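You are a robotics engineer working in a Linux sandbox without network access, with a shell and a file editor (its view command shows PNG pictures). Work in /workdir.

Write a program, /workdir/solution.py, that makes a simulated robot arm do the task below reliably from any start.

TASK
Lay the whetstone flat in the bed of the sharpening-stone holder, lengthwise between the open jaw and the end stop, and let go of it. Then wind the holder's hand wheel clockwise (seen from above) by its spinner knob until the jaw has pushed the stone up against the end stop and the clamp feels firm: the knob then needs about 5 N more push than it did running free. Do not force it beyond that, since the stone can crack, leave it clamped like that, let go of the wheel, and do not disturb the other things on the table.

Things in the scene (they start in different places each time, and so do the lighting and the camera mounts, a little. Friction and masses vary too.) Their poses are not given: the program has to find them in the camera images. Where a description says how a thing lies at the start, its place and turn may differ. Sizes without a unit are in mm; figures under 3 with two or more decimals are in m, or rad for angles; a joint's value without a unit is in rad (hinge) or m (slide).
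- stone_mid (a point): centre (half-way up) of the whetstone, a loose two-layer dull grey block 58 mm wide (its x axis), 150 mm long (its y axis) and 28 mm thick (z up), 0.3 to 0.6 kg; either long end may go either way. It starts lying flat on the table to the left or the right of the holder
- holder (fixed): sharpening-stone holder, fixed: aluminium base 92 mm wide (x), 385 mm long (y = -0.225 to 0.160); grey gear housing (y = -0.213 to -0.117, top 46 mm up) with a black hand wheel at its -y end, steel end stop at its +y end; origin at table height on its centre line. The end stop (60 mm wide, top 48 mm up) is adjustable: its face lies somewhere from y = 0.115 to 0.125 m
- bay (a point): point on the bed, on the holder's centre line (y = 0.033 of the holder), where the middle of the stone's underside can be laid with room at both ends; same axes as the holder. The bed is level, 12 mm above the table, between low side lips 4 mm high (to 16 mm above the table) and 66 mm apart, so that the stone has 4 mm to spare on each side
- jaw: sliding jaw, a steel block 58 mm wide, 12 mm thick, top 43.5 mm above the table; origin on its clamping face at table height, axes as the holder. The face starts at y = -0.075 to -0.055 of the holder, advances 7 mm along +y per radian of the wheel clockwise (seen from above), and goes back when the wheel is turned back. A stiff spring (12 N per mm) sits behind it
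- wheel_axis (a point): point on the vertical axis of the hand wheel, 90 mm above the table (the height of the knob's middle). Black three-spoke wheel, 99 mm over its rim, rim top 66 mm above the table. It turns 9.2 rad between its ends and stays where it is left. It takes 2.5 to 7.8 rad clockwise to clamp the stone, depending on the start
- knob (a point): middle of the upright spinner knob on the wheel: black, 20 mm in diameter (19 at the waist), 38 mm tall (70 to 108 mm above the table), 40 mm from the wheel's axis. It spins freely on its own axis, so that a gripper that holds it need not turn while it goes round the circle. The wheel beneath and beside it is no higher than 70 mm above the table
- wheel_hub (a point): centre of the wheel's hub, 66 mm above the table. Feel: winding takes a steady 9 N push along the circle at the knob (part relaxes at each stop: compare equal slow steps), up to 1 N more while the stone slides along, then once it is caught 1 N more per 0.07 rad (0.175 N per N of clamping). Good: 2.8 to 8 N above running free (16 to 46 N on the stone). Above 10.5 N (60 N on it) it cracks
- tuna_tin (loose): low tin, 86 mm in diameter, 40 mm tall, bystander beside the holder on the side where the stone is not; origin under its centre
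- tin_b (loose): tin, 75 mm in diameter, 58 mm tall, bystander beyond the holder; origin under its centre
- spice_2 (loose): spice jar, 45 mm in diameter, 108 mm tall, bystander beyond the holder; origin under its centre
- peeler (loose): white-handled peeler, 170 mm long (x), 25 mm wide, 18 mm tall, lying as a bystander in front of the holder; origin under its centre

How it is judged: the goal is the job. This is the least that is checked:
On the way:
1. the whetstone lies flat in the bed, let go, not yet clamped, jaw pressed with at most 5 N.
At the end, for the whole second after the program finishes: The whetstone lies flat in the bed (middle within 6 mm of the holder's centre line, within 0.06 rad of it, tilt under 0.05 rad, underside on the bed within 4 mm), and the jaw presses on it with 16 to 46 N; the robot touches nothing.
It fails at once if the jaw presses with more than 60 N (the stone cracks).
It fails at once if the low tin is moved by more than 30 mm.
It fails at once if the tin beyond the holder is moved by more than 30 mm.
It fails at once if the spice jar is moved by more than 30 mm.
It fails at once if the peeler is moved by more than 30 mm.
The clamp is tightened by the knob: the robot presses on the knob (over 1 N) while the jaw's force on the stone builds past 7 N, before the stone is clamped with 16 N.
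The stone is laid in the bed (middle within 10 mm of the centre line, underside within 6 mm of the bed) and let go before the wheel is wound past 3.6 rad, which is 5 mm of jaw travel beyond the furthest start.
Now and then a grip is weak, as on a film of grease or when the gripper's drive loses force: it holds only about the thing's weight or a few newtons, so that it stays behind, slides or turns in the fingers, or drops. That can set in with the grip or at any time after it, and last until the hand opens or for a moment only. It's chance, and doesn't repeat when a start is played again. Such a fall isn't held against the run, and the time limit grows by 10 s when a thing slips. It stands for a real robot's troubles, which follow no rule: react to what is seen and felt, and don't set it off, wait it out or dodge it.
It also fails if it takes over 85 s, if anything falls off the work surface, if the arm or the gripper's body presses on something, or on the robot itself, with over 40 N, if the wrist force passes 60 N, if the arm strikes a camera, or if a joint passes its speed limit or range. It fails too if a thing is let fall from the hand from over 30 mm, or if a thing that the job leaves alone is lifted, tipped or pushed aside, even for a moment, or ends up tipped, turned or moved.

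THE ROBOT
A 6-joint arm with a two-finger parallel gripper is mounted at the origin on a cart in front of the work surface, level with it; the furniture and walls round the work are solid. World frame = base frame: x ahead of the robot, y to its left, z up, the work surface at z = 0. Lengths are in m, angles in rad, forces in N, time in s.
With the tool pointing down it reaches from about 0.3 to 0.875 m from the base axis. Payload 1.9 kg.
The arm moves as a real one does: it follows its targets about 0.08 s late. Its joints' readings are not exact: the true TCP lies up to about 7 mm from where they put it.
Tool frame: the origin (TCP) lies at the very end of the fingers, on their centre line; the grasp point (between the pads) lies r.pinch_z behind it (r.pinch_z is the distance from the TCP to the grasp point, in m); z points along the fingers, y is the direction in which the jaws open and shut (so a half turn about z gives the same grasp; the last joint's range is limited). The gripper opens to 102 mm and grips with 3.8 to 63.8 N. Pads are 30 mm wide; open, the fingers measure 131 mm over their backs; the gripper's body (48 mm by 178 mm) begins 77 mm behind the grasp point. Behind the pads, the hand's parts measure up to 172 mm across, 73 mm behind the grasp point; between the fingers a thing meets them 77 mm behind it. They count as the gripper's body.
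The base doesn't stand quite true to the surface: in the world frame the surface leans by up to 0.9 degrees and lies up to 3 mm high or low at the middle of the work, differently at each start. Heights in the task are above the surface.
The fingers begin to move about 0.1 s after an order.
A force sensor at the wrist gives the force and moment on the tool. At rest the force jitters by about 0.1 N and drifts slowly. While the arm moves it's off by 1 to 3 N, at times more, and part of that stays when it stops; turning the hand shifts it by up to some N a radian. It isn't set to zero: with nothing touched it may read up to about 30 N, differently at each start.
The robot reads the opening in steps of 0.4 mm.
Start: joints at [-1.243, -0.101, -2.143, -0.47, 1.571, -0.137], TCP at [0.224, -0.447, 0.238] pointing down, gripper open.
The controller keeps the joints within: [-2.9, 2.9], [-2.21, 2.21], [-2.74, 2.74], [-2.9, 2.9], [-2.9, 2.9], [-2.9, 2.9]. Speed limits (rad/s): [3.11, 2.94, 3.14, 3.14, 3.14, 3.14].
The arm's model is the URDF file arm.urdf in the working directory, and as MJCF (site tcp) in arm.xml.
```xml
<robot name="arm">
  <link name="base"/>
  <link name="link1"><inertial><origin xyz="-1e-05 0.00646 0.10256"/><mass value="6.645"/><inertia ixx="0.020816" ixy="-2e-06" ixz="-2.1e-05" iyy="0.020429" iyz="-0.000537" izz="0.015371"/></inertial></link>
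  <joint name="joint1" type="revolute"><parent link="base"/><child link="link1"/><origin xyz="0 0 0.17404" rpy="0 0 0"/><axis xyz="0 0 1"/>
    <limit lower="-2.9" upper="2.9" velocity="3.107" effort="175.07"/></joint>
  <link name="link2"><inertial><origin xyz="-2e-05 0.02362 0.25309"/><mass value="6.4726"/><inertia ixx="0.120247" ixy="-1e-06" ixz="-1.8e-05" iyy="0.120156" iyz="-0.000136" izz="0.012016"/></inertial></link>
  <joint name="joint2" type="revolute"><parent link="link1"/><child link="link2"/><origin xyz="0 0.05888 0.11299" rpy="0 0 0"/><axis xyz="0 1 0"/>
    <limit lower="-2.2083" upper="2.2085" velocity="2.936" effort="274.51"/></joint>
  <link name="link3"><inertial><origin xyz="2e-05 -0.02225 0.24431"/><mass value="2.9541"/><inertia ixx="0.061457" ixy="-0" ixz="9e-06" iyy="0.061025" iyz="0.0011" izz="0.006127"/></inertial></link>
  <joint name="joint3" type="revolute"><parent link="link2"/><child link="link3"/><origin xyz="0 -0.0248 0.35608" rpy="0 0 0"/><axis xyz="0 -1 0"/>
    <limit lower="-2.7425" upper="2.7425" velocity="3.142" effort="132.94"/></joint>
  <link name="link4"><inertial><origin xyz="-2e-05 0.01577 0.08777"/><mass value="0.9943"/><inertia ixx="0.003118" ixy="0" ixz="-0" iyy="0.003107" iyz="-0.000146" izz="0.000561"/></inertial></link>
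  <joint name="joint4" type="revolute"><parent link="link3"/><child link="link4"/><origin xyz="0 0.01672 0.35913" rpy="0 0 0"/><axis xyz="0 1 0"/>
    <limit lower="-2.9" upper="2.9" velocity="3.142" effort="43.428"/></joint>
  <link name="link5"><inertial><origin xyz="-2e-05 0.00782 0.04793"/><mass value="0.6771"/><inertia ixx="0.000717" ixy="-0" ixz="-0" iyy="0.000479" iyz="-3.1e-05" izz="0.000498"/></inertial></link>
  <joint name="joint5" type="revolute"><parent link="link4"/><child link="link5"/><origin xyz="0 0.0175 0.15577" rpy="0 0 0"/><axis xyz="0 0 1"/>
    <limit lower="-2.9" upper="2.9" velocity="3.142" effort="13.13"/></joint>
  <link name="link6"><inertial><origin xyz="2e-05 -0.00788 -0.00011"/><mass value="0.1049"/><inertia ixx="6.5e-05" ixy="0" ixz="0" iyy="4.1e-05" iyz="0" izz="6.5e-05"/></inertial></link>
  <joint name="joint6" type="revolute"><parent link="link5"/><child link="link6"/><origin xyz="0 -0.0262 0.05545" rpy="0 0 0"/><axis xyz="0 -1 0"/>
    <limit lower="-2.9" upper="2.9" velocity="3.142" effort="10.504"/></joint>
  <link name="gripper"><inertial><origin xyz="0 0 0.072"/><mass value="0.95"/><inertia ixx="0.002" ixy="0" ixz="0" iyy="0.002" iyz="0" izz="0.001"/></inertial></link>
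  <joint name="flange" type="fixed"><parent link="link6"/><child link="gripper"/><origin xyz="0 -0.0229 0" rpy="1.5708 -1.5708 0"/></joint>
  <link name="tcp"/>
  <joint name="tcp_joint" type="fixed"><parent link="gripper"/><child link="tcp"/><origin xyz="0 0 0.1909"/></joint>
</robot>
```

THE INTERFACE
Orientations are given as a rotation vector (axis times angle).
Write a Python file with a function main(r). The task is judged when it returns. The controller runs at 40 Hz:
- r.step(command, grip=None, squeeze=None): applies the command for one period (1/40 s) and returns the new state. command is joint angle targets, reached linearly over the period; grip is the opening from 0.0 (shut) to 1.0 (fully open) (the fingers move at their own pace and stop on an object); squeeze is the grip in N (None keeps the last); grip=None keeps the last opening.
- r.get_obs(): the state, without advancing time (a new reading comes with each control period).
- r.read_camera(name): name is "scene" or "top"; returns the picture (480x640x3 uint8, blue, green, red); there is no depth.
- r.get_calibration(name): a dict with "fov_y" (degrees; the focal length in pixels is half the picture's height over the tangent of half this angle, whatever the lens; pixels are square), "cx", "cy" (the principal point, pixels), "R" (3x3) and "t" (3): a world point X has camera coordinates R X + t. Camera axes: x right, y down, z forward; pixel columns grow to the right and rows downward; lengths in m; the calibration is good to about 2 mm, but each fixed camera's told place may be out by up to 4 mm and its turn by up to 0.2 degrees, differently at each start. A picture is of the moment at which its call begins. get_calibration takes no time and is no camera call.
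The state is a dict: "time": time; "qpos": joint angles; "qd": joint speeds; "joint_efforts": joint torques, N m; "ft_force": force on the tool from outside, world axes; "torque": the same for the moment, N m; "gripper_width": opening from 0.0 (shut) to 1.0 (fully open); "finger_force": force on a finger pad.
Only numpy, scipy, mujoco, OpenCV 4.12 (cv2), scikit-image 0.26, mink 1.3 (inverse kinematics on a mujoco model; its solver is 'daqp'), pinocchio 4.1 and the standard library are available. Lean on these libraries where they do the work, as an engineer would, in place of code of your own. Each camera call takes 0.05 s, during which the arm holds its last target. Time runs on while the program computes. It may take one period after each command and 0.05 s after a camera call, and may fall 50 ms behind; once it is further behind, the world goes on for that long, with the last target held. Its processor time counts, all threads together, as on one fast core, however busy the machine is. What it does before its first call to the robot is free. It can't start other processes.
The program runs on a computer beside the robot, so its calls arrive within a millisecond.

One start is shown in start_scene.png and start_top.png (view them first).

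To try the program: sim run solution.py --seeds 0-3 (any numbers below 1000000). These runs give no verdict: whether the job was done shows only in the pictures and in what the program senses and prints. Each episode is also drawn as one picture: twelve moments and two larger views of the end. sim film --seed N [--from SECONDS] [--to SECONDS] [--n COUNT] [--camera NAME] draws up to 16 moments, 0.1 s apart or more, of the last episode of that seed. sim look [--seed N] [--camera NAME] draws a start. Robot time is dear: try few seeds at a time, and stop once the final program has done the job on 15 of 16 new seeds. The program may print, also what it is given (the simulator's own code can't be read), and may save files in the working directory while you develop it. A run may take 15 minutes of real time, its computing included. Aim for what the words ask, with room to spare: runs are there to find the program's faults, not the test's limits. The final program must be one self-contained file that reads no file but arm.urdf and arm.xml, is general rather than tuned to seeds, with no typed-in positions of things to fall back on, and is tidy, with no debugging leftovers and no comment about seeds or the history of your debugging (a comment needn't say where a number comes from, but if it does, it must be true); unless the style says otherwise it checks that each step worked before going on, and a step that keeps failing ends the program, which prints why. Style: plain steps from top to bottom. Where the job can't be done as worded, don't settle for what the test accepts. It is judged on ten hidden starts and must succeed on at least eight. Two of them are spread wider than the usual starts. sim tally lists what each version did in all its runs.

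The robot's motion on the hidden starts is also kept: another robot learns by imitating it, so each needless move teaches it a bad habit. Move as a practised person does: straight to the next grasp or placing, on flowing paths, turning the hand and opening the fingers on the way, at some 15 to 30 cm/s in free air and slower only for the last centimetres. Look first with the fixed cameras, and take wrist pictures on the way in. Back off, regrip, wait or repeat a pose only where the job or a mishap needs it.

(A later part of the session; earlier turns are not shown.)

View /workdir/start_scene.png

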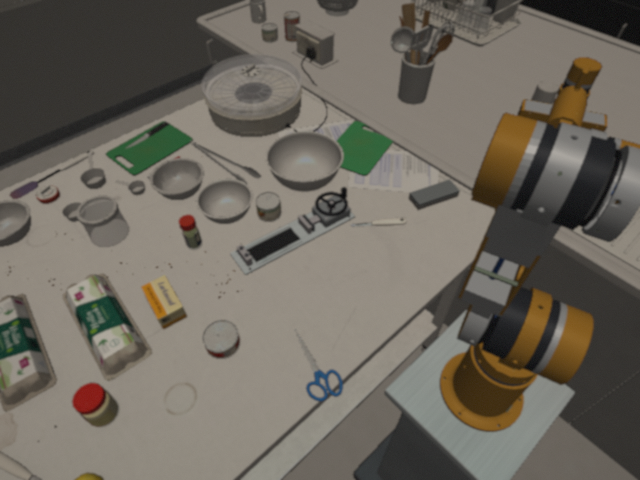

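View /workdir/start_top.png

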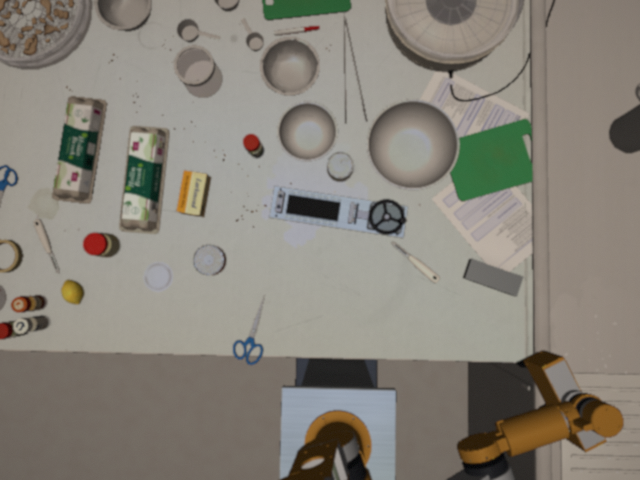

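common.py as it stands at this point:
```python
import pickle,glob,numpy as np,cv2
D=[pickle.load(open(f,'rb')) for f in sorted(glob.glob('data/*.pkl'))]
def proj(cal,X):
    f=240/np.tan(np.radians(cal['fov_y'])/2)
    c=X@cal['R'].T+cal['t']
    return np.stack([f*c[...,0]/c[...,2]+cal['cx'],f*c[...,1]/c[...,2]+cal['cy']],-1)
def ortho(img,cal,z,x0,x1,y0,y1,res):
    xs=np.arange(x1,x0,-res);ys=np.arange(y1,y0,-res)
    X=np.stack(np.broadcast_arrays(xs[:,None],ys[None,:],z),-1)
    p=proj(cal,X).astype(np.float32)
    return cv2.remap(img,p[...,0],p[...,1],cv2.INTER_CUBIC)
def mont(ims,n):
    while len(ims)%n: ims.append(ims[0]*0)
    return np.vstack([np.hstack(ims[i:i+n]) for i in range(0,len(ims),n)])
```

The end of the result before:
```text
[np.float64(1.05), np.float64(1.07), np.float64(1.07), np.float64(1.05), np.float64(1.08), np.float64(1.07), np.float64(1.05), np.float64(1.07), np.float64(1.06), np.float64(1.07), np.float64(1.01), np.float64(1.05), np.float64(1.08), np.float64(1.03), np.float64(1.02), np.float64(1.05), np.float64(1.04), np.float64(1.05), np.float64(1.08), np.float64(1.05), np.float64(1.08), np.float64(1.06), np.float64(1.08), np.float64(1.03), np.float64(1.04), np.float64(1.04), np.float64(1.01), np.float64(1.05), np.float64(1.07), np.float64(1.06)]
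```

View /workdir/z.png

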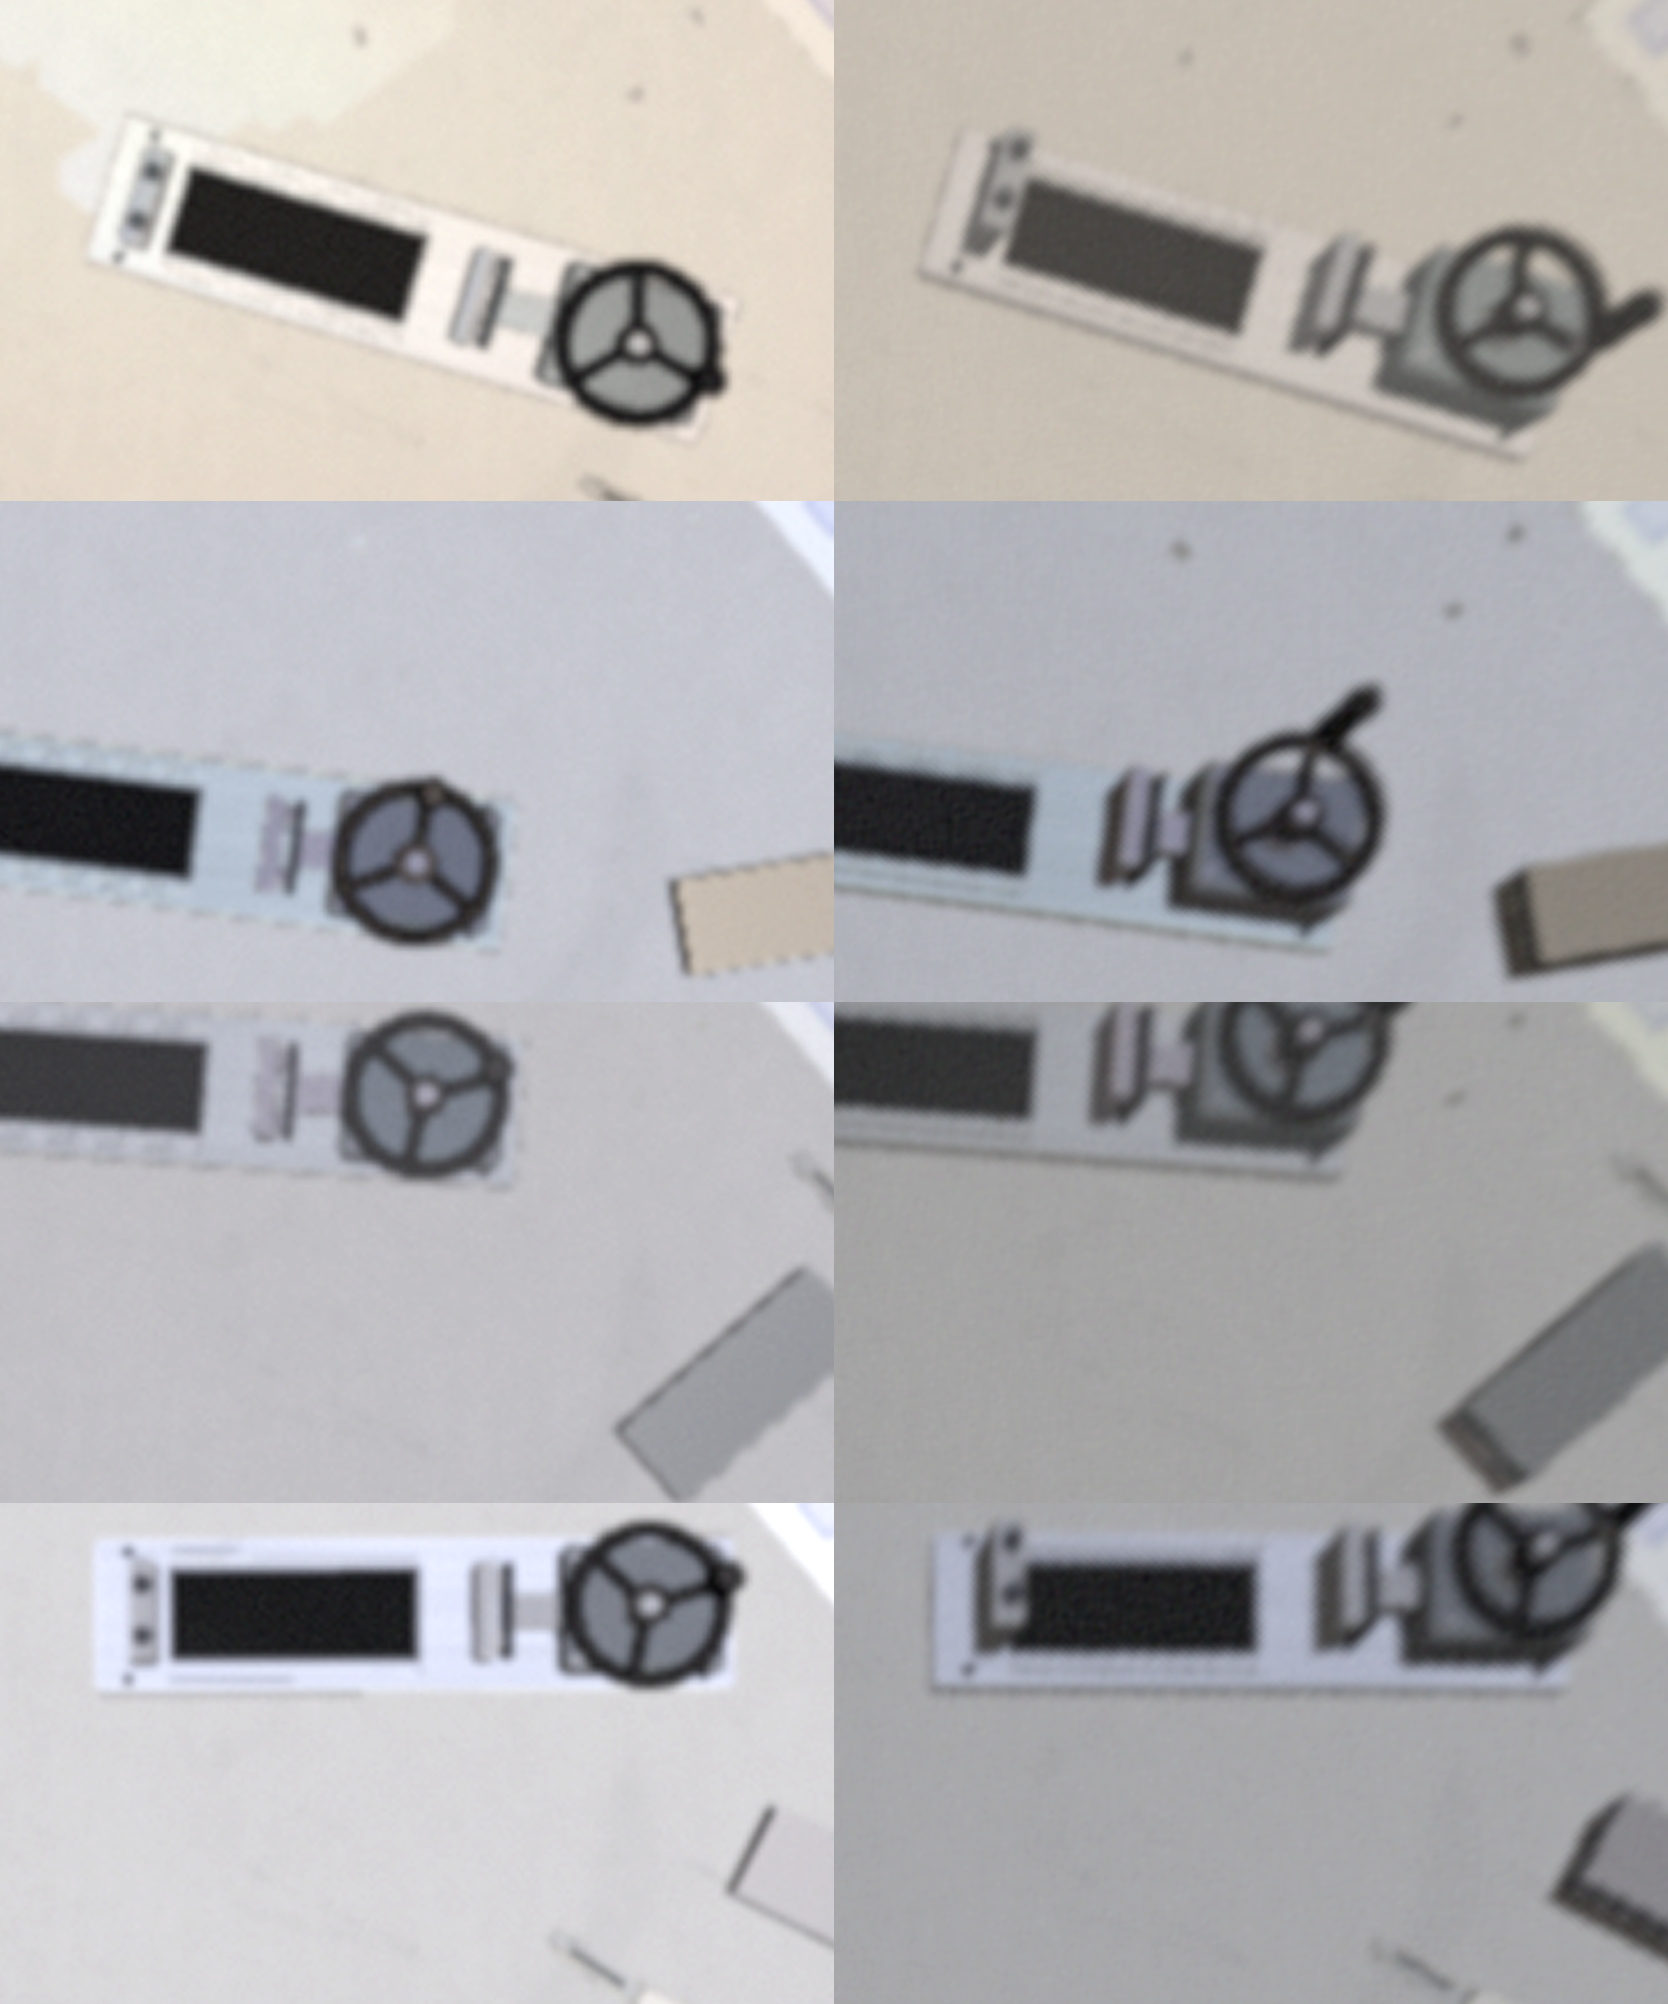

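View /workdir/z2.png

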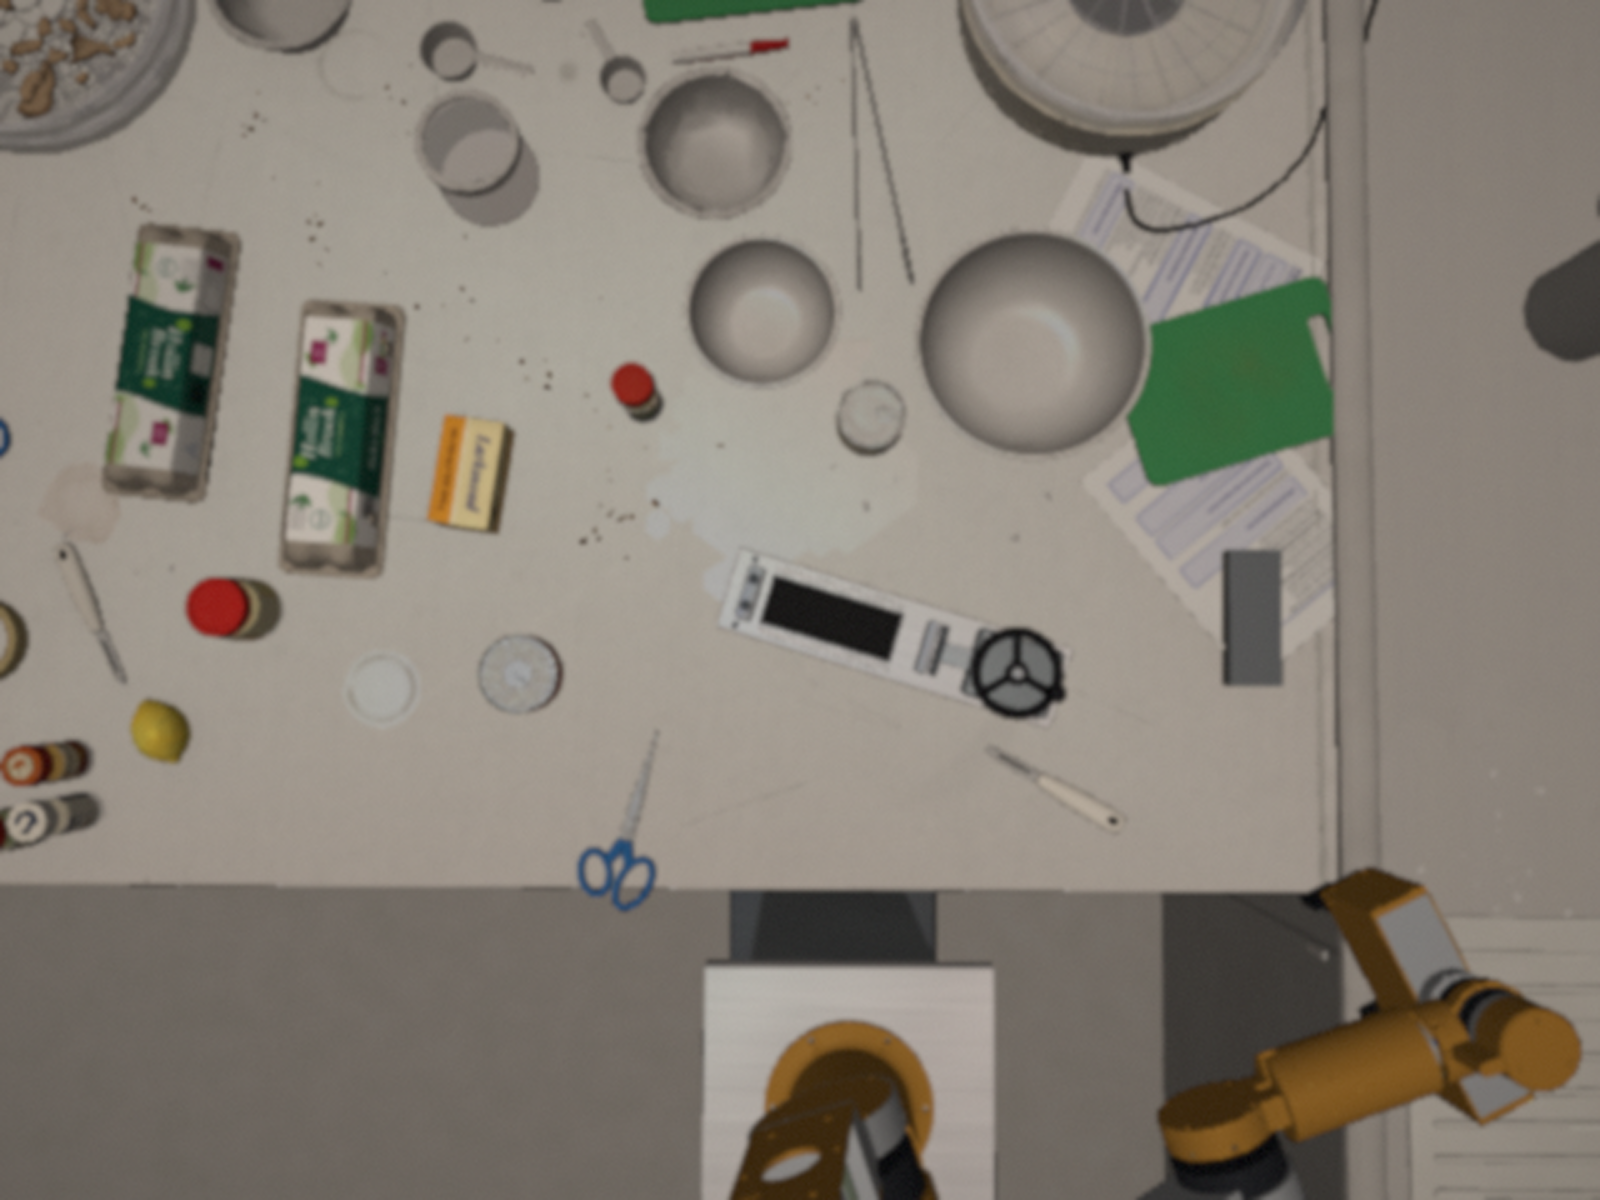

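```bash
cd /workdir; cat > vis.py <<'E'
import cv2, numpy as np
from scipy.optimize import least_squares
from scipy.special import ndtr
cv2.setNumThreads(1)
STONE = np.array([0.058, 0.150, 0.028])
BED_Z = 0.012
MAT_X, MAT_Y = 0.026, (-0.033, 0.113)
AXIS_Y = -0.165
RIM_R, RIM_Z = 0.0445, 0.061
CRANK = 0.040
AREA = (0.22, 0.86, -0.64, 0.64)
BLUR = 0.9

def rot_z(a):
    c, s = np.cos(a), np.sin(a)
    return np.array([[c, -s, 0], [s, c, 0], [0, 0, 1]])

def to_world(pose, points):
    return np.asarray(points) @ rot_z(pose[3]).T + pose[:3]

class View:
    def __init__(self, image, cal):
        self.image = image.astype(np.float32)
        self.grey = self.image.mean(2)
        self.R, self.t = np.array(cal["R"]), np.array(cal["t"])
        self.focal = image.shape[0] / 2 / np.tan(np.radians(cal["fov_y"]) / 2)
        self.centre = np.array([cal["cx"], cal["cy"]]) - 0.5
    @property
    def eye(self):
        return -self.R.T @ self.t
    def project(self, points):
        c = points @ self.R.T + self.t
        return self.focal * c[..., :2] / c[..., 2:] + self.centre
    def sample(self, image, points):
        uv = self.project(points).astype(np.float32)
        return cv2.remap(image, uv[..., 0], uv[..., 1], cv2.INTER_CUBIC, borderMode=cv2.BORDER_REPLICATE)

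def grid(z, step):
    x, y = np.meshgrid(np.arange(AREA[0], AREA[1], step), np.arange(AREA[2], AREA[3], step))
    return np.dstack([x, y, np.full_like(x, z)])

def ring(radius, z, angles):
    return np.stack(np.broadcast_arrays(radius * np.cos(angles), AXIS_Y + radius * np.sin(angles), z), -1)

def spot_holder(top):
    step = 0.003
    points = grid(RIM_Z, step)
    plan = np.log(top.sample(top.grey, points).clip(0) + 10)
    radius = np.hypot(*np.mgrid[-22:23, -22:23]) * step
    kernel = np.exp(-((radius - RIM_R) / 0.004) ** 2)
    flank = np.exp(-((radius - RIM_R - 0.013) / 0.004) ** 2) + np.exp(-((radius - RIM_R + 0.015) / 0.004) ** 2)
    score = cv2.filter2D(plan, -1, flank / flank.sum() - kernel / kernel.sum())
    axis = points[np.unravel_index(score.argmax(), score.shape)] * [1, 1, 0]
    along = np.linspace(*MAT_Y, 20)
    lines = np.stack(np.broadcast_arrays(np.array([-0.036, -0.018, 0.018, 0.036])[:, None], along, BED_Z), -1)
    poses = [np.r_[axis - rot_z(a) @ [0, AXIS_Y, 0], a] for a in np.arange(-np.pi, np.pi, 0.02)]
    shades = top.sample(top.grey, np.array([to_world(p, lines).reshape(-1, 3) for p in poses])).reshape(-1, 4, 20)
    contrast = np.minimum(shades[:, 0] - shades[:, 1], shades[:, 3] - shades[:, 2]).mean(1)
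    return poses[contrast.argmax()], score.max(), contrast.max()

def fit_holder(view, pose, debug=False):
    """edges of mat, dark ridge of rim"""
    along = np.linspace(MAT_Y[0] + 0.008, MAT_Y[1] - 0.035, 20)
    across = np.linspace(-0.018, 0.018, 8)
    angles = np.linspace(0, 2 * np.pi, 36, endpoint=False)
    marks = np.array([[s * MAT_X, y, BED_Z] for s in (-1, 1) for y in along] + [[x, MAT_Y[0], BED_Z] for x in across])
    normals = np.array([[s, 0, 0] for s in (-1, 1) for _ in along] + [[0, -1, 0] for _ in across], float)
    n_mat = len(marks)
    marks = np.vstack([marks, ring(RIM_R, RIM_Z, angles)])
    normals = np.vstack([normals, np.c_[np.cos(angles), np.sin(angles), 0 * angles]])
    pose = pose.copy()
    for reach in (0.016, 0.008, 0.005):
        offsets = np.arange(-reach, reach, 0.00025)
        shades = view.sample(view.grey, to_world(pose, marks[:, None] + offsets[:, None] * normals[:, None]))
        shades = cv2.GaussianBlur(shades, (13, 1), 3, borderType=cv2.BORDER_REPLICATE)
        evidence = np.vstack([np.gradient(shades[:n_mat], axis=1), -shades[n_mat:]])
        found = offsets[evidence.argmax(1)]
        design = np.c_[normals[:, :2], np.cross(marks, normals)[:, 2]]
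        fit = least_squares(lambda d: design @ d - found, np.zeros(3), jac=lambda d: design, loss="soft_l1" if reach>0.01 else "cauchy", f_scale=0.001)
        pose += np.r_[rot_z(pose[3]) @ [*fit.x[:2], 0], fit.x[2]]
    if debug: return pose, fit.fun
    return pose, np.median(np.abs(fit.fun))

def find_knob(views, holder):
    angles = np.arange(0, 2 * np.pi, 0.01)
    return angles
E
cat > t1.py <<'E'
from common import *
from vis import *
import time
acc={0:[],1:[]}
for i,d in enumerate(D):
    t=time.process_time()
    V=[View(*d[c]) for c in('top','scene')]
    p,s,c=spot_holder(V[0])
    F=[fit_holder(v,p,True) for v in V]
    print(i,p.round(3),round(s,2),round(c),((F[0][0]-p)*1000).round(1),((F[1][0]-F[0][0])*1000).round(1),[[round(1000*np.median(f[1][a:b]),1) for a,b in((0,20),(20,40),(40,48),(48,84))] for f in F],round(time.process_time()-t,3))
    ims=[]
    for z in (0.012,0.061):
        y,x=np.meshgrid(np.arange(0.18,-0.25,-0.00025),np.arange(0.06,-0.06,-0.00025))
        ims.append(V[0].sample(V[0].image,to_world(F[0][0],np.dstack([x,y,x*0+z]))))
    acc[0].append(np.vstack(ims))
a=np.mean(acc[0],0)
for y in (0.16,0.125,0.115,0,-0.055,-0.075,-0.165,-0.225):
    u=int((0.18-y)/0.00025); a[::8,u]=(0,0,255)
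cv2.imwrite('z.png',a*1.4)
E
python3 t1.py | sed 's/np.float64//g;s/np.float32//g'
```

View /workdir/z.png

```text
0 [ 0.521 -0.017  0.    -0.302] 0.98 139 [-0.5 -0.4  0.   5.9] [-8.1  0.6  0.  -9.4] [[(-0.4), (-0.3), (-0.3), (1.0)], [(-0.4), (-0.9), (-0.3), (1.3)]] 0.045
1 [0.55  0.005 0.    0.278] 0.94 109 [ -0.5  -2.    0.  -11.4] [ 2.3  0.5  0.  -3.7] [[(-0.4), (-0.5), (-0.4), (1.5)], [(-0.1), (-0.1), (-0.8), (0.7)]] 0.035
2 [ 0.577 -0.064  0.     0.038] 0.85 116 [ 0.2 -2.   0.  11.6] [  0.4   5.8   0.  -14.2] [[(-0.3), (-0.2), (-1.0), (1.4)], [(-0.2), (-0.5), (-1.7), (0.3)]] 0.035
3 [ 0.559  0.099  0.    -0.242] 0.91 124 [ 0.6 -0.4  0.   1.8] [ -7.2   8.    0.  -20.4] [[(-0.4), (-0.4), (0.1), (1.4)], [(-0.3), (-0.3), (-0.1), (0.9)]] 0.035
4 [ 0.483  0.118  0.    -0.122] 0.74 115 [ 0.1 -2.4  0.  -4.5] [  0.1   0.8   0.  -10.4] [[(-0.3), (-0.4), (-0.5), (1.8)], [(-0.4), (-0.6), (-0.6), (0.4)]] 0.036
5 [ 0.638 -0.037  0.    -0.262] 0.87 123 [-0.6  1.   0.   6.7] [ 1.7 -5.3  0.   6.3] [[(-0.1), (-0.2), (-0.7), (0.9)], [(-0.4), (-0.6), (0.1), (0.8)]] 0.033
6 [ 0.629  0.11   0.    -0.062] 0.58 85 [  0.    0.2   0.  -12.4] [ 6.5  4.6  0.  -5.9] [[(-0.8), (-1.0), (-0.3), (1.4)], [(-0.2), (-0.1), (0.2), (0.8)]] 0.033
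7 [ 0.637 -0.007  0.    -0.182] 0.84 115 [-2.7  0.5  0.  13. ] [ -2.1   1.5   0.  -17.9] [[(-0.2), (-0.2), (-0.9), (1.4)], [(-0.4), (-0.6), (-1.0), (0.7)]] 0.035
8 [ 0.599 -0.042  0.     0.158] 0.86 111 [-1.4 -2.7  0.   6.5] [-7.8  6.2  0.  -2.9] [[(-0.2), (-0.3), (-0.5), (1.4)], [(0.5), (0.4), (-0.7), (0.7)]] 0.035
9 [0.539 0.143 0.    0.178] 0.83 135 [-0.7  0.5  0.  -6.2] [ 1.9 -0.7  0.  -6.7] [[(-0.2), (-0.1), (-0.2), (1.5)], [(-0.8), (-0.9), (-0.4), (0.5)]] 0.033
10 [ 0.658  0.07   0.    -0.222] 0.75 112 [-1.  -0.8  0.   8.1] [ 0.1  0.6  0.  -4.2] [[(-0.6), (-0.8), (-0.3), (1.5)], [(-0.2), (-0.4), (-0.5), (1.1)]] 0.034
11 [ 0.482 -0.082  0.    -0.282] 0.99 112 [ 0.  -0.7  0.  -2. ] [-0.4  4.2  0.  -3.7] [[(-0.2), (-0.1), (-0.3), (1.5)], [(-0.2), (-0.2), (-0.4), (0.4)]] 0.036
12 [ 0.493  0.008  0.    -0.202] 0.89 135 [-2.1 -0.7  0.   1.8] [-1.  -3.8  0.  -0.2] [[(-0.1), (-0.2), (-0.7), (1.3)], [(-0.1), (-0.2), (-1.0), (0.2)]] 0.038
13 [ 0.567  0.129  0.    -0.142] 0.64 101 [-0.7  0.4  0.   6.1] [ -7.7  -1.    0.  -11.2] [[(-0.9), (-0.9), (-0.5), (1.2)], [(-0.6), (-0.4), (-0.1), (1.0)]] 0.035
14 [ 0.542  0.167  0.    -0.282] 0.53 90 [-1.5 -1.3  0.   2.5] [ -5.9   0.5   0.  -12.9] [[(-1.1), (-1.1), (-0.1), (1.4)], [(0.2), (0.4), (-0.4), (0.8)]] 0.034
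15 [ 0.493 -0.053  0.     0.218] 0.9 123 [-0.5  0.3  0.   5.6] [ 1.8  0.6  0.  -9.6] [[(-0.5), (-0.5), (-0.7), (1.1)], [(-1.2), (-1.2), (-1.4), (0.9)]] 0.036
16 [ 0.521 -0.08   0.    -0.082] 0.88 118 [  0.4  -1.5   0.  -12.7] [ 0.6 10.6  0.  -4.3] [[(-0.1), (-0.2), (-1.0), (0.9)], [(0.4), (0.1), (-1.0), (0.5)]] 0.034
17 [ 0.477 -0.005  0.     0.098] 0.66 87 [ 0.2 -1.   0.   1.9] [  5.3   3.2   0.  -13.4] [[(-0.8), (-0.8), (-0.5), (1.4)], [(-0.0), (-0.2), (-1.6), (0.3)]] 0.036
18 [ 0.451 -0.015  0.    -0.242] 0.96 119 [  1.   -1.6   0.  -17.1] [-3.4 -2.4  0.  -8.3] [[(0.2), (-0.2), (-0.7), (1.5)], [(-0.7), (-0.8), (-2.2), (0.5)]] 0.035
19 [ 0.629  0.068  0.    -0.262] 0.83 107 [ 0.8 -0.1  0.  -4. ] [-5.5 -2.5  0.  -8.9] [[(-0.8), (-0.6), (-0.3), (1.4)], [(-0.0), (-0.2), (-0.5), (0.9)]] 0.036
20 [0.439 0.008 0.    0.018] 0.6 106 [ 0.5  0.6  0.  -1.8] [ 0.7  1.4  0.  -4.9] [[(-0.5), (-0.2), (-1.5), (1.0)], [(-0.3), (-0.3), (-0.4), (0.6)]] 0.034
21 [ 0.49   0.084  0.    -0.242] 0.69 80 [-0.6 -0.5  0.  -5.2] [-3.4 -5.6  0.  -0.3] [[(-1.3), (-0.8), (-0.8), (1.1)], [(0.3), (0.2), (-0.2), (0.5)]] 0.037
22 [ 0.609 -0.05   0.     0.098] 0.85 115 [-0.6 -1.   0.  -8.4] [-7.2  8.7  0.  -4. ] [[(-0.5), (-0.3), (-0.7), (1.2)], [(-0.5), (-0.7), (-1.7), (0.7)]] 0.037
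23 [ 0.619  0.033  0.    -0.242] 0.93 135 [-0.2  0.2  0.   2.5] [-2.2  3.4  0.   0.8] [[(-0.3), (-0.4), (-0.2), (1.4)], [(-0.5), (-0.5), (-0.2), (0.5)]] 0.036
24 [ 0.613 -0.016  0.    -0.002] 0.83 136 [-1.  -2.   0.   0.2] [  1.8  -0.7   0.  -12.1] [[(-0.4), (-0.4), (-0.3), (1.6)], [(0.3), (0.2), (-0.4), (0.9)]] 0.034
25 [ 0.545 -0.05   0.    -0.082] 0.62 83 [-1.3 -1.   0.   5.9] [-1.5  2.3  0.  -2.7] [[(-0.8), (-0.7), (-1.3), (1.5)], [(0.2), (0.3), (-0.3), (1.3)]] 0.035
26 [ 0.45  -0.092  0.     0.118] 0.61 109 [ 0.1 -3.   0.   5.6] [1.7 4.5 0.  1.3] [[(-0.6), (-0.8), (-1.0), (2.1)], [(0.0), (0.2), (-1.4), (0.5)]] 0.038
27 [ 0.555 -0.035  0.    -0.102] 0.94 112 [-0.7 -1.7  0.  -7.1] [ -1.    4.    0.  -11.8] [[(-0.2), (-0.6), (-0.8), (1.2)], [(-0.3), (-0.3), (-0.1), (0.6)]] 0.036
28 [ 0.647 -0.022  0.    -0.282] 0.87 122 [-1.7 -1.5  0.  -2.1] [ -6.1   5.2   0.  -10.1] [[(-0.2), (-0.5), (-0.5), (1.0)], [(0.1), (-0.1), (-0.5), (0.6)]] 0.037
29 [ 0.498 -0.11   0.     0.298] 0.92 125 [  1.    0.7   0.  -17.4] [ 7.7 -8.4  0.   0.1] [[(-0.4), (-0.4), (-1.0), (1.1)], [(-0.2), (-0.5), (0.2), (0.7)]] 0.036
[ WARN:0@5.607] global loadsave.cpp:1063 imwrite_ Unsupported depth image for selected encoder is fallbacked to CV_8U.
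```

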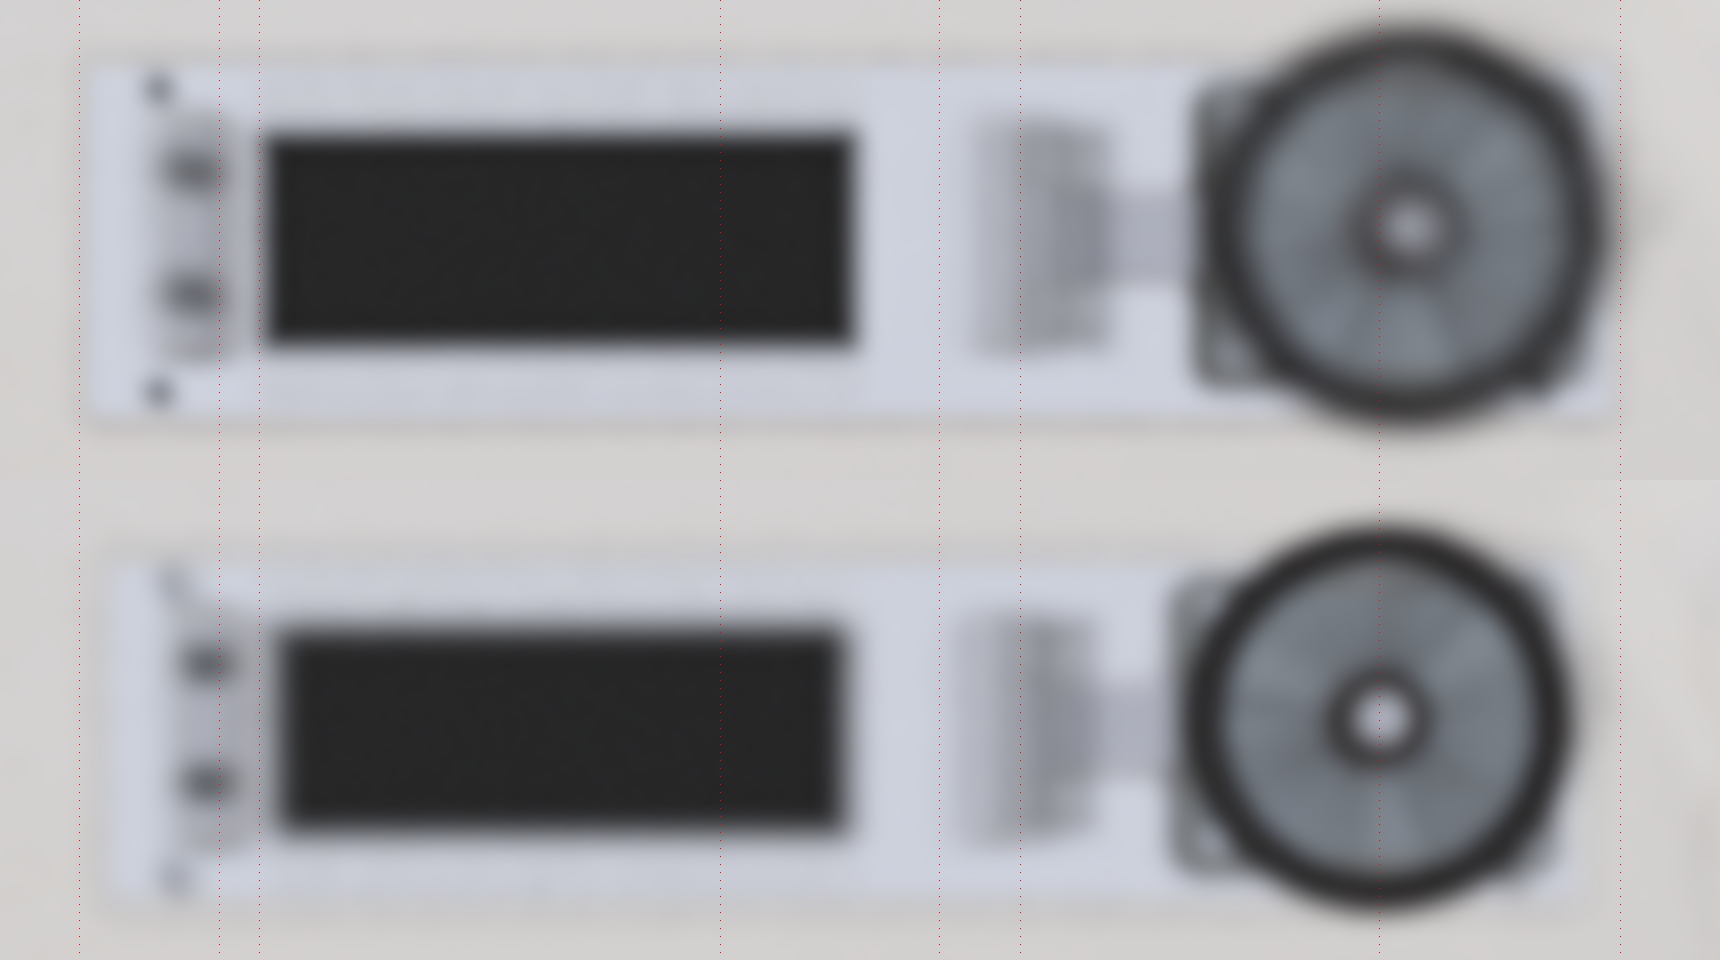

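```bash
cd /workdir; python3 - <<'E'
s=open('vis.py').read()
s=s.replace("MAT_X, MAT_Y = 0.026, (-0.033, 0.113)","MAT_X, MAT_Y = 0.0265, (-0.034, 0.114)").replace("0.0445, 0.061","0.0435, 0.060")
s=s[:s.index("def find_knob")]
s+='''
def find_knob(views, holder):
    top = views[0]
    angles = np.arange(360) * np.pi / 180
    spokes = top.sample(top.grey, to_world(holder, ring(np.linspace(0.017, 0.032, 6)[:, None], RIM_Z, angles)))
    first = gaussian_filter1d(spokes.mean(0).reshape(3, 120).mean(0), 3, mode="wrap").argmin()
    choices = angles[first::120]
    around = np.linspace(0, 2 * np.pi, 8, endpoint=False)
    body = np.array([[0.006 * np.cos(a), 0.006 * np.sin(a), z] for a in around for z in np.linspace(0.080, 0.104, 5)])
    points = to_world(holder, ring(CRANK, 0, choices)[:, None] + body)
    shade = sum(view.sample(view.grey, points).mean(1) for view in views)
    return choices[shade.argmin()], np.sort(shade)

def outline_score(plan, yaw, step):
    """How much each cell of a plan picture looks like the middle of a plain stone-sized rectangle."""
    pass

def spot_stone(views, holder, count=3):
    step = 0.004
    points = grid(STONE[2], step)
    half = np.round(STONE[:2] / 2 / step).astype(int)
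    maps = []
    for view in views:
        plan = view.sample(view.image, points)
        gx, gy = cv2.Sobel(plan, -1, 1, 0, scale=1 / 8), cv2.Sobel(plan, -1, 0, 1, scale=1 / 8)
        xx, xy, yy = (gx * gx).mean(2), (gx * gy).mean(2), (gy * gy).mean(2)
        scale = xx + yy + 2.0 ** 2
        colour = (np.ptp(plan, axis=2) / plan.max(2).clip(1) > 0.3) | (plan.max(2) < 30)
        maps.append([(xx - yy) / scale, 2 * xy / scale, np.maximum((xx + yy) / scale, colour)])
    cos2, sin2, busy = np.mean(maps, axis=0, dtype=np.float32)
    u, v = np.meshgrid(*2 * [np.arange(-23, 24) * step])
    best, best_yaw = np.full(busy.shape, -np.inf), np.zeros(busy.shape)
    for yaw in np.arange(0, np.pi, np.pi / 40):
        x, y = np.abs(u * np.cos(yaw) + v * np.sin(yaw)) - STONE[0] / 2, np.abs(v * np.cos(yaw) - u * np.sin(yaw)) - STONE[1] / 2
        sides, ends = np.exp(-(x / 0.004) ** 2) * (y < 0), np.exp(-(y / 0.004) ** 2) * (x < 0)
        inside = (x < -0.009) & (y < -0.009)
        score = (cv2.filter2D(cos2 * np.float32(np.cos(2 * yaw)) + sin2 * np.float32(np.sin(2 * yaw)), -1, 0.6 * sides / sides.sum() - 0.4 * ends / ends.sum())
                 - cv2.filter2D(busy, -1, inside / inside.sum()))
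        best_yaw[score > best] = yaw
        best = np.maximum(best, score)
    local = (points - holder[:3]) @ rot_z(holder[3])
    best[(np.abs(local[..., 0]) < 0.046) & (np.abs(local[..., 1] + 0.0325) < 0.1925)] = -np.inf
    out = []
    for _ in range(count):
        i = np.unravel_index(best.argmax(), best.shape)
        out.append((np.r_[points[i][:2], 0, best_yaw[i]], best[i]))
        best[np.linalg.norm(points - points[i], axis=2) < 0.1] = -np.inf
    return out
'''
s=s.replace("from scipy.opt","from scipy.ndimage import gaussian_filter1d\nfrom scipy.opt")
open('vis.py','w').write(s)
E
cat > t2.py <<'E'
from common import *
from vis import *
import time
ims=[]
for i,d in enumerate(D):
    t=time.process_time()
    V=[View(*d[c]) for c in('top','scene')]
    p,s,c=spot_holder(V[0])
    F=[fit_holder(v,p)[0] for v in V]
    H=np.mean(F,0)
    for v,f in zip(V,F): v.t=v.t+v.R@(to_world(f,[0,0.033,0])-to_world(H,[0,0.033,0]))
    k,sh=find_knob(V,H)
    S=spot_stone(V,H)
    print(i,round(1000*(F[1]-F[0])[3],1),round(k,2),sh.round(),S[0][0].round(3),[round(float(s[1]),2) for s in S],round(time.process_time()-t,3))
    row=[]
    for v in V:
      for c,pts in ((to_world(S[0][0],[0,0,.028]),to_world(S[0][0],[[x*.029,y*.075,.028] for x in(-1,1) for y in(-1,1)])),(to_world(H,[0,AXIS_Y,.07]),to_world(H,ring(CRANK,.108,np.array([k]))))):
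        u=v.project(c).round().astype(int); im=cv2.resize(cv2.getRectSubPix(v.image,(71,71),(float(u[0]),float(u[1]))),None,fx=2.2,fy=2.2)*1.3
        for q in v.project(pts): cv2.circle(im,tuple(((q-u+35.5)*2.2).astype(int).tolist()),2,(0,0,255),-1)
        row.append(im.clip(0,255).astype(np.uint8))
    ims.append(np.hstack(row))
cv2.imwrite('z.png',mont(ims,3))
E
python3 t2.py
```

View /workdir/z.png

```text
0 -11.1 4.47 [ 78. 112. 180.] [ 0.528 -0.436  0.     1.571] [0.64, 0.21, 0.19] 0.274
1 -5.5 3.56 [ 59. 126. 182.] [0.404 0.464 0.    2.749] [0.74, 0.22, 0.21] 0.269
2 -5.8 4.31 [ 77. 102. 189.] [ 0.508 -0.42   0.     3.063] [0.69, 0.22, 0.19] 0.273
3 -12.6 5.99 [ 63. 110. 139.] [ 0.508 -0.38   0.     1.257] [0.62, 0.19, 0.18] 0.267
4 -5.6 6.23 [ 75. 103. 146.] [ 0.436 -0.28   0.     0.157] [0.63, 0.23, 0.2] 0.266
5 6.9 5.65 [ 85. 119. 132.] [0.508 0.312 0.    2.67 ] [0.73, 0.23, 0.22] 0.272
6 -2.9 5.04 [ 95. 133. 151.] [ 0.452 -0.244  0.     0.707] [0.65, 0.23, 0.19] 0.271
7 -16.0 4.85 [ 89. 108. 168.] [0.436 0.344 0.    1.335] [0.72, 0.24, 0.21] 0.272
8 0.6 6.04 [ 65. 101. 197.] [ 0.476 -0.236  0.     2.827] [0.65, 0.25, 0.22] 0.268
9 -5.9 5.03 [ 87. 133. 136.] [ 0.444 -0.344  0.     0.471] [0.74, 0.32, 0.22] 0.264
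10 -7.2 4.38 [100. 131. 193.] [0.416 0.368 0.    2.356] [0.74, 0.22, 0.17] 0.269
11 -0.3 5.92 [ 53. 120. 140.] [0.5   0.296 0.    2.513] [0.76, 0.21, 0.21] 0.272
12 0.9 5.67 [ 85. 128. 148.] [0.58  0.28  0.    1.021] [0.72, 0.23, 0.21] 0.274
13 -6.2 5.95 [ 84. 120. 146.] [0.416 0.456 0.    0.942] [0.75, 0.22, 0.21] 0.272
14 -15.6 4.05 [ 91. 143. 193.] [0.4   0.34  0.    0.079] [0.67, 0.2, 0.19] 0.272
15 -4.1 6.2 [ 90. 116. 186.] [0.396 0.46  0.    2.749] [0.73, 0.21, 0.19] 0.271
16 -1.3 4.66 [ 72. 113. 171.] [0.476 0.272 0.    1.178] [0.75, 0.22, 0.21] 0.276
17 -8.9 6.27 [ 80. 102. 196.] [ 0.468 -0.376  0.     0.393] [0.66, 0.21, 0.2] 0.275
18 -11.0 4.75 [ 78. 107. 164.] [0.44  0.388 0.    0.942] [0.75, 0.2, 0.19] 0.268
19 -8.5 4.49 [ 64.  96. 179.] [0.508 0.384 0.    0.471] [0.75, 0.29, 0.22] 0.264
20 -0.0 6.06 [ 87. 116. 186.] [ 0.512 -0.356  0.     0.   ] [0.66, 0.32, 0.24] 0.267
21 3.8 5.74 [ 71. 107. 135.] [ 0.54  -0.42   0.     2.985] [0.65, 0.24, 0.2] 0.264
22 -2.3 4.69 [ 77. 125. 155.] [0.376 0.416 0.    0.628] [0.71, 0.25, 0.22] 0.268
23 3.8 4.14 [ 68. 120. 190.] [0.44  0.292 0.    1.335] [0.77, 0.23, 0.23] 0.269
24 -11.4 5.03 [ 77. 124. 142.] [ 0.436 -0.316  0.     2.67 ] [0.59, 0.21, 0.16] 0.273
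25 -4.4 5.15 [ 85. 140. 140.] [ 0.476 -0.468  0.     1.492] [0.69, 0.33, 0.23] 0.269
26 3.9 5.57 [ 96. 130. 151.] [0.512 0.364 0.    0.   ] [0.65, 0.21, 0.21] 0.267
27 -12.6 6.25 [ 68. 112. 179.] [0.552 0.332 0.    1.571] [0.72, 0.25, 0.2] 0.265
28 -11.3 3.54 [ 77. 122. 214.] [0.412 0.48  0.    1.178] [0.74, 0.24, 0.17] 0.265
29 -1.5 4.9 [ 72. 113. 134.] [0.564 0.28  0.    0.471] [0.65, 0.23, 0.2] 0.271
```

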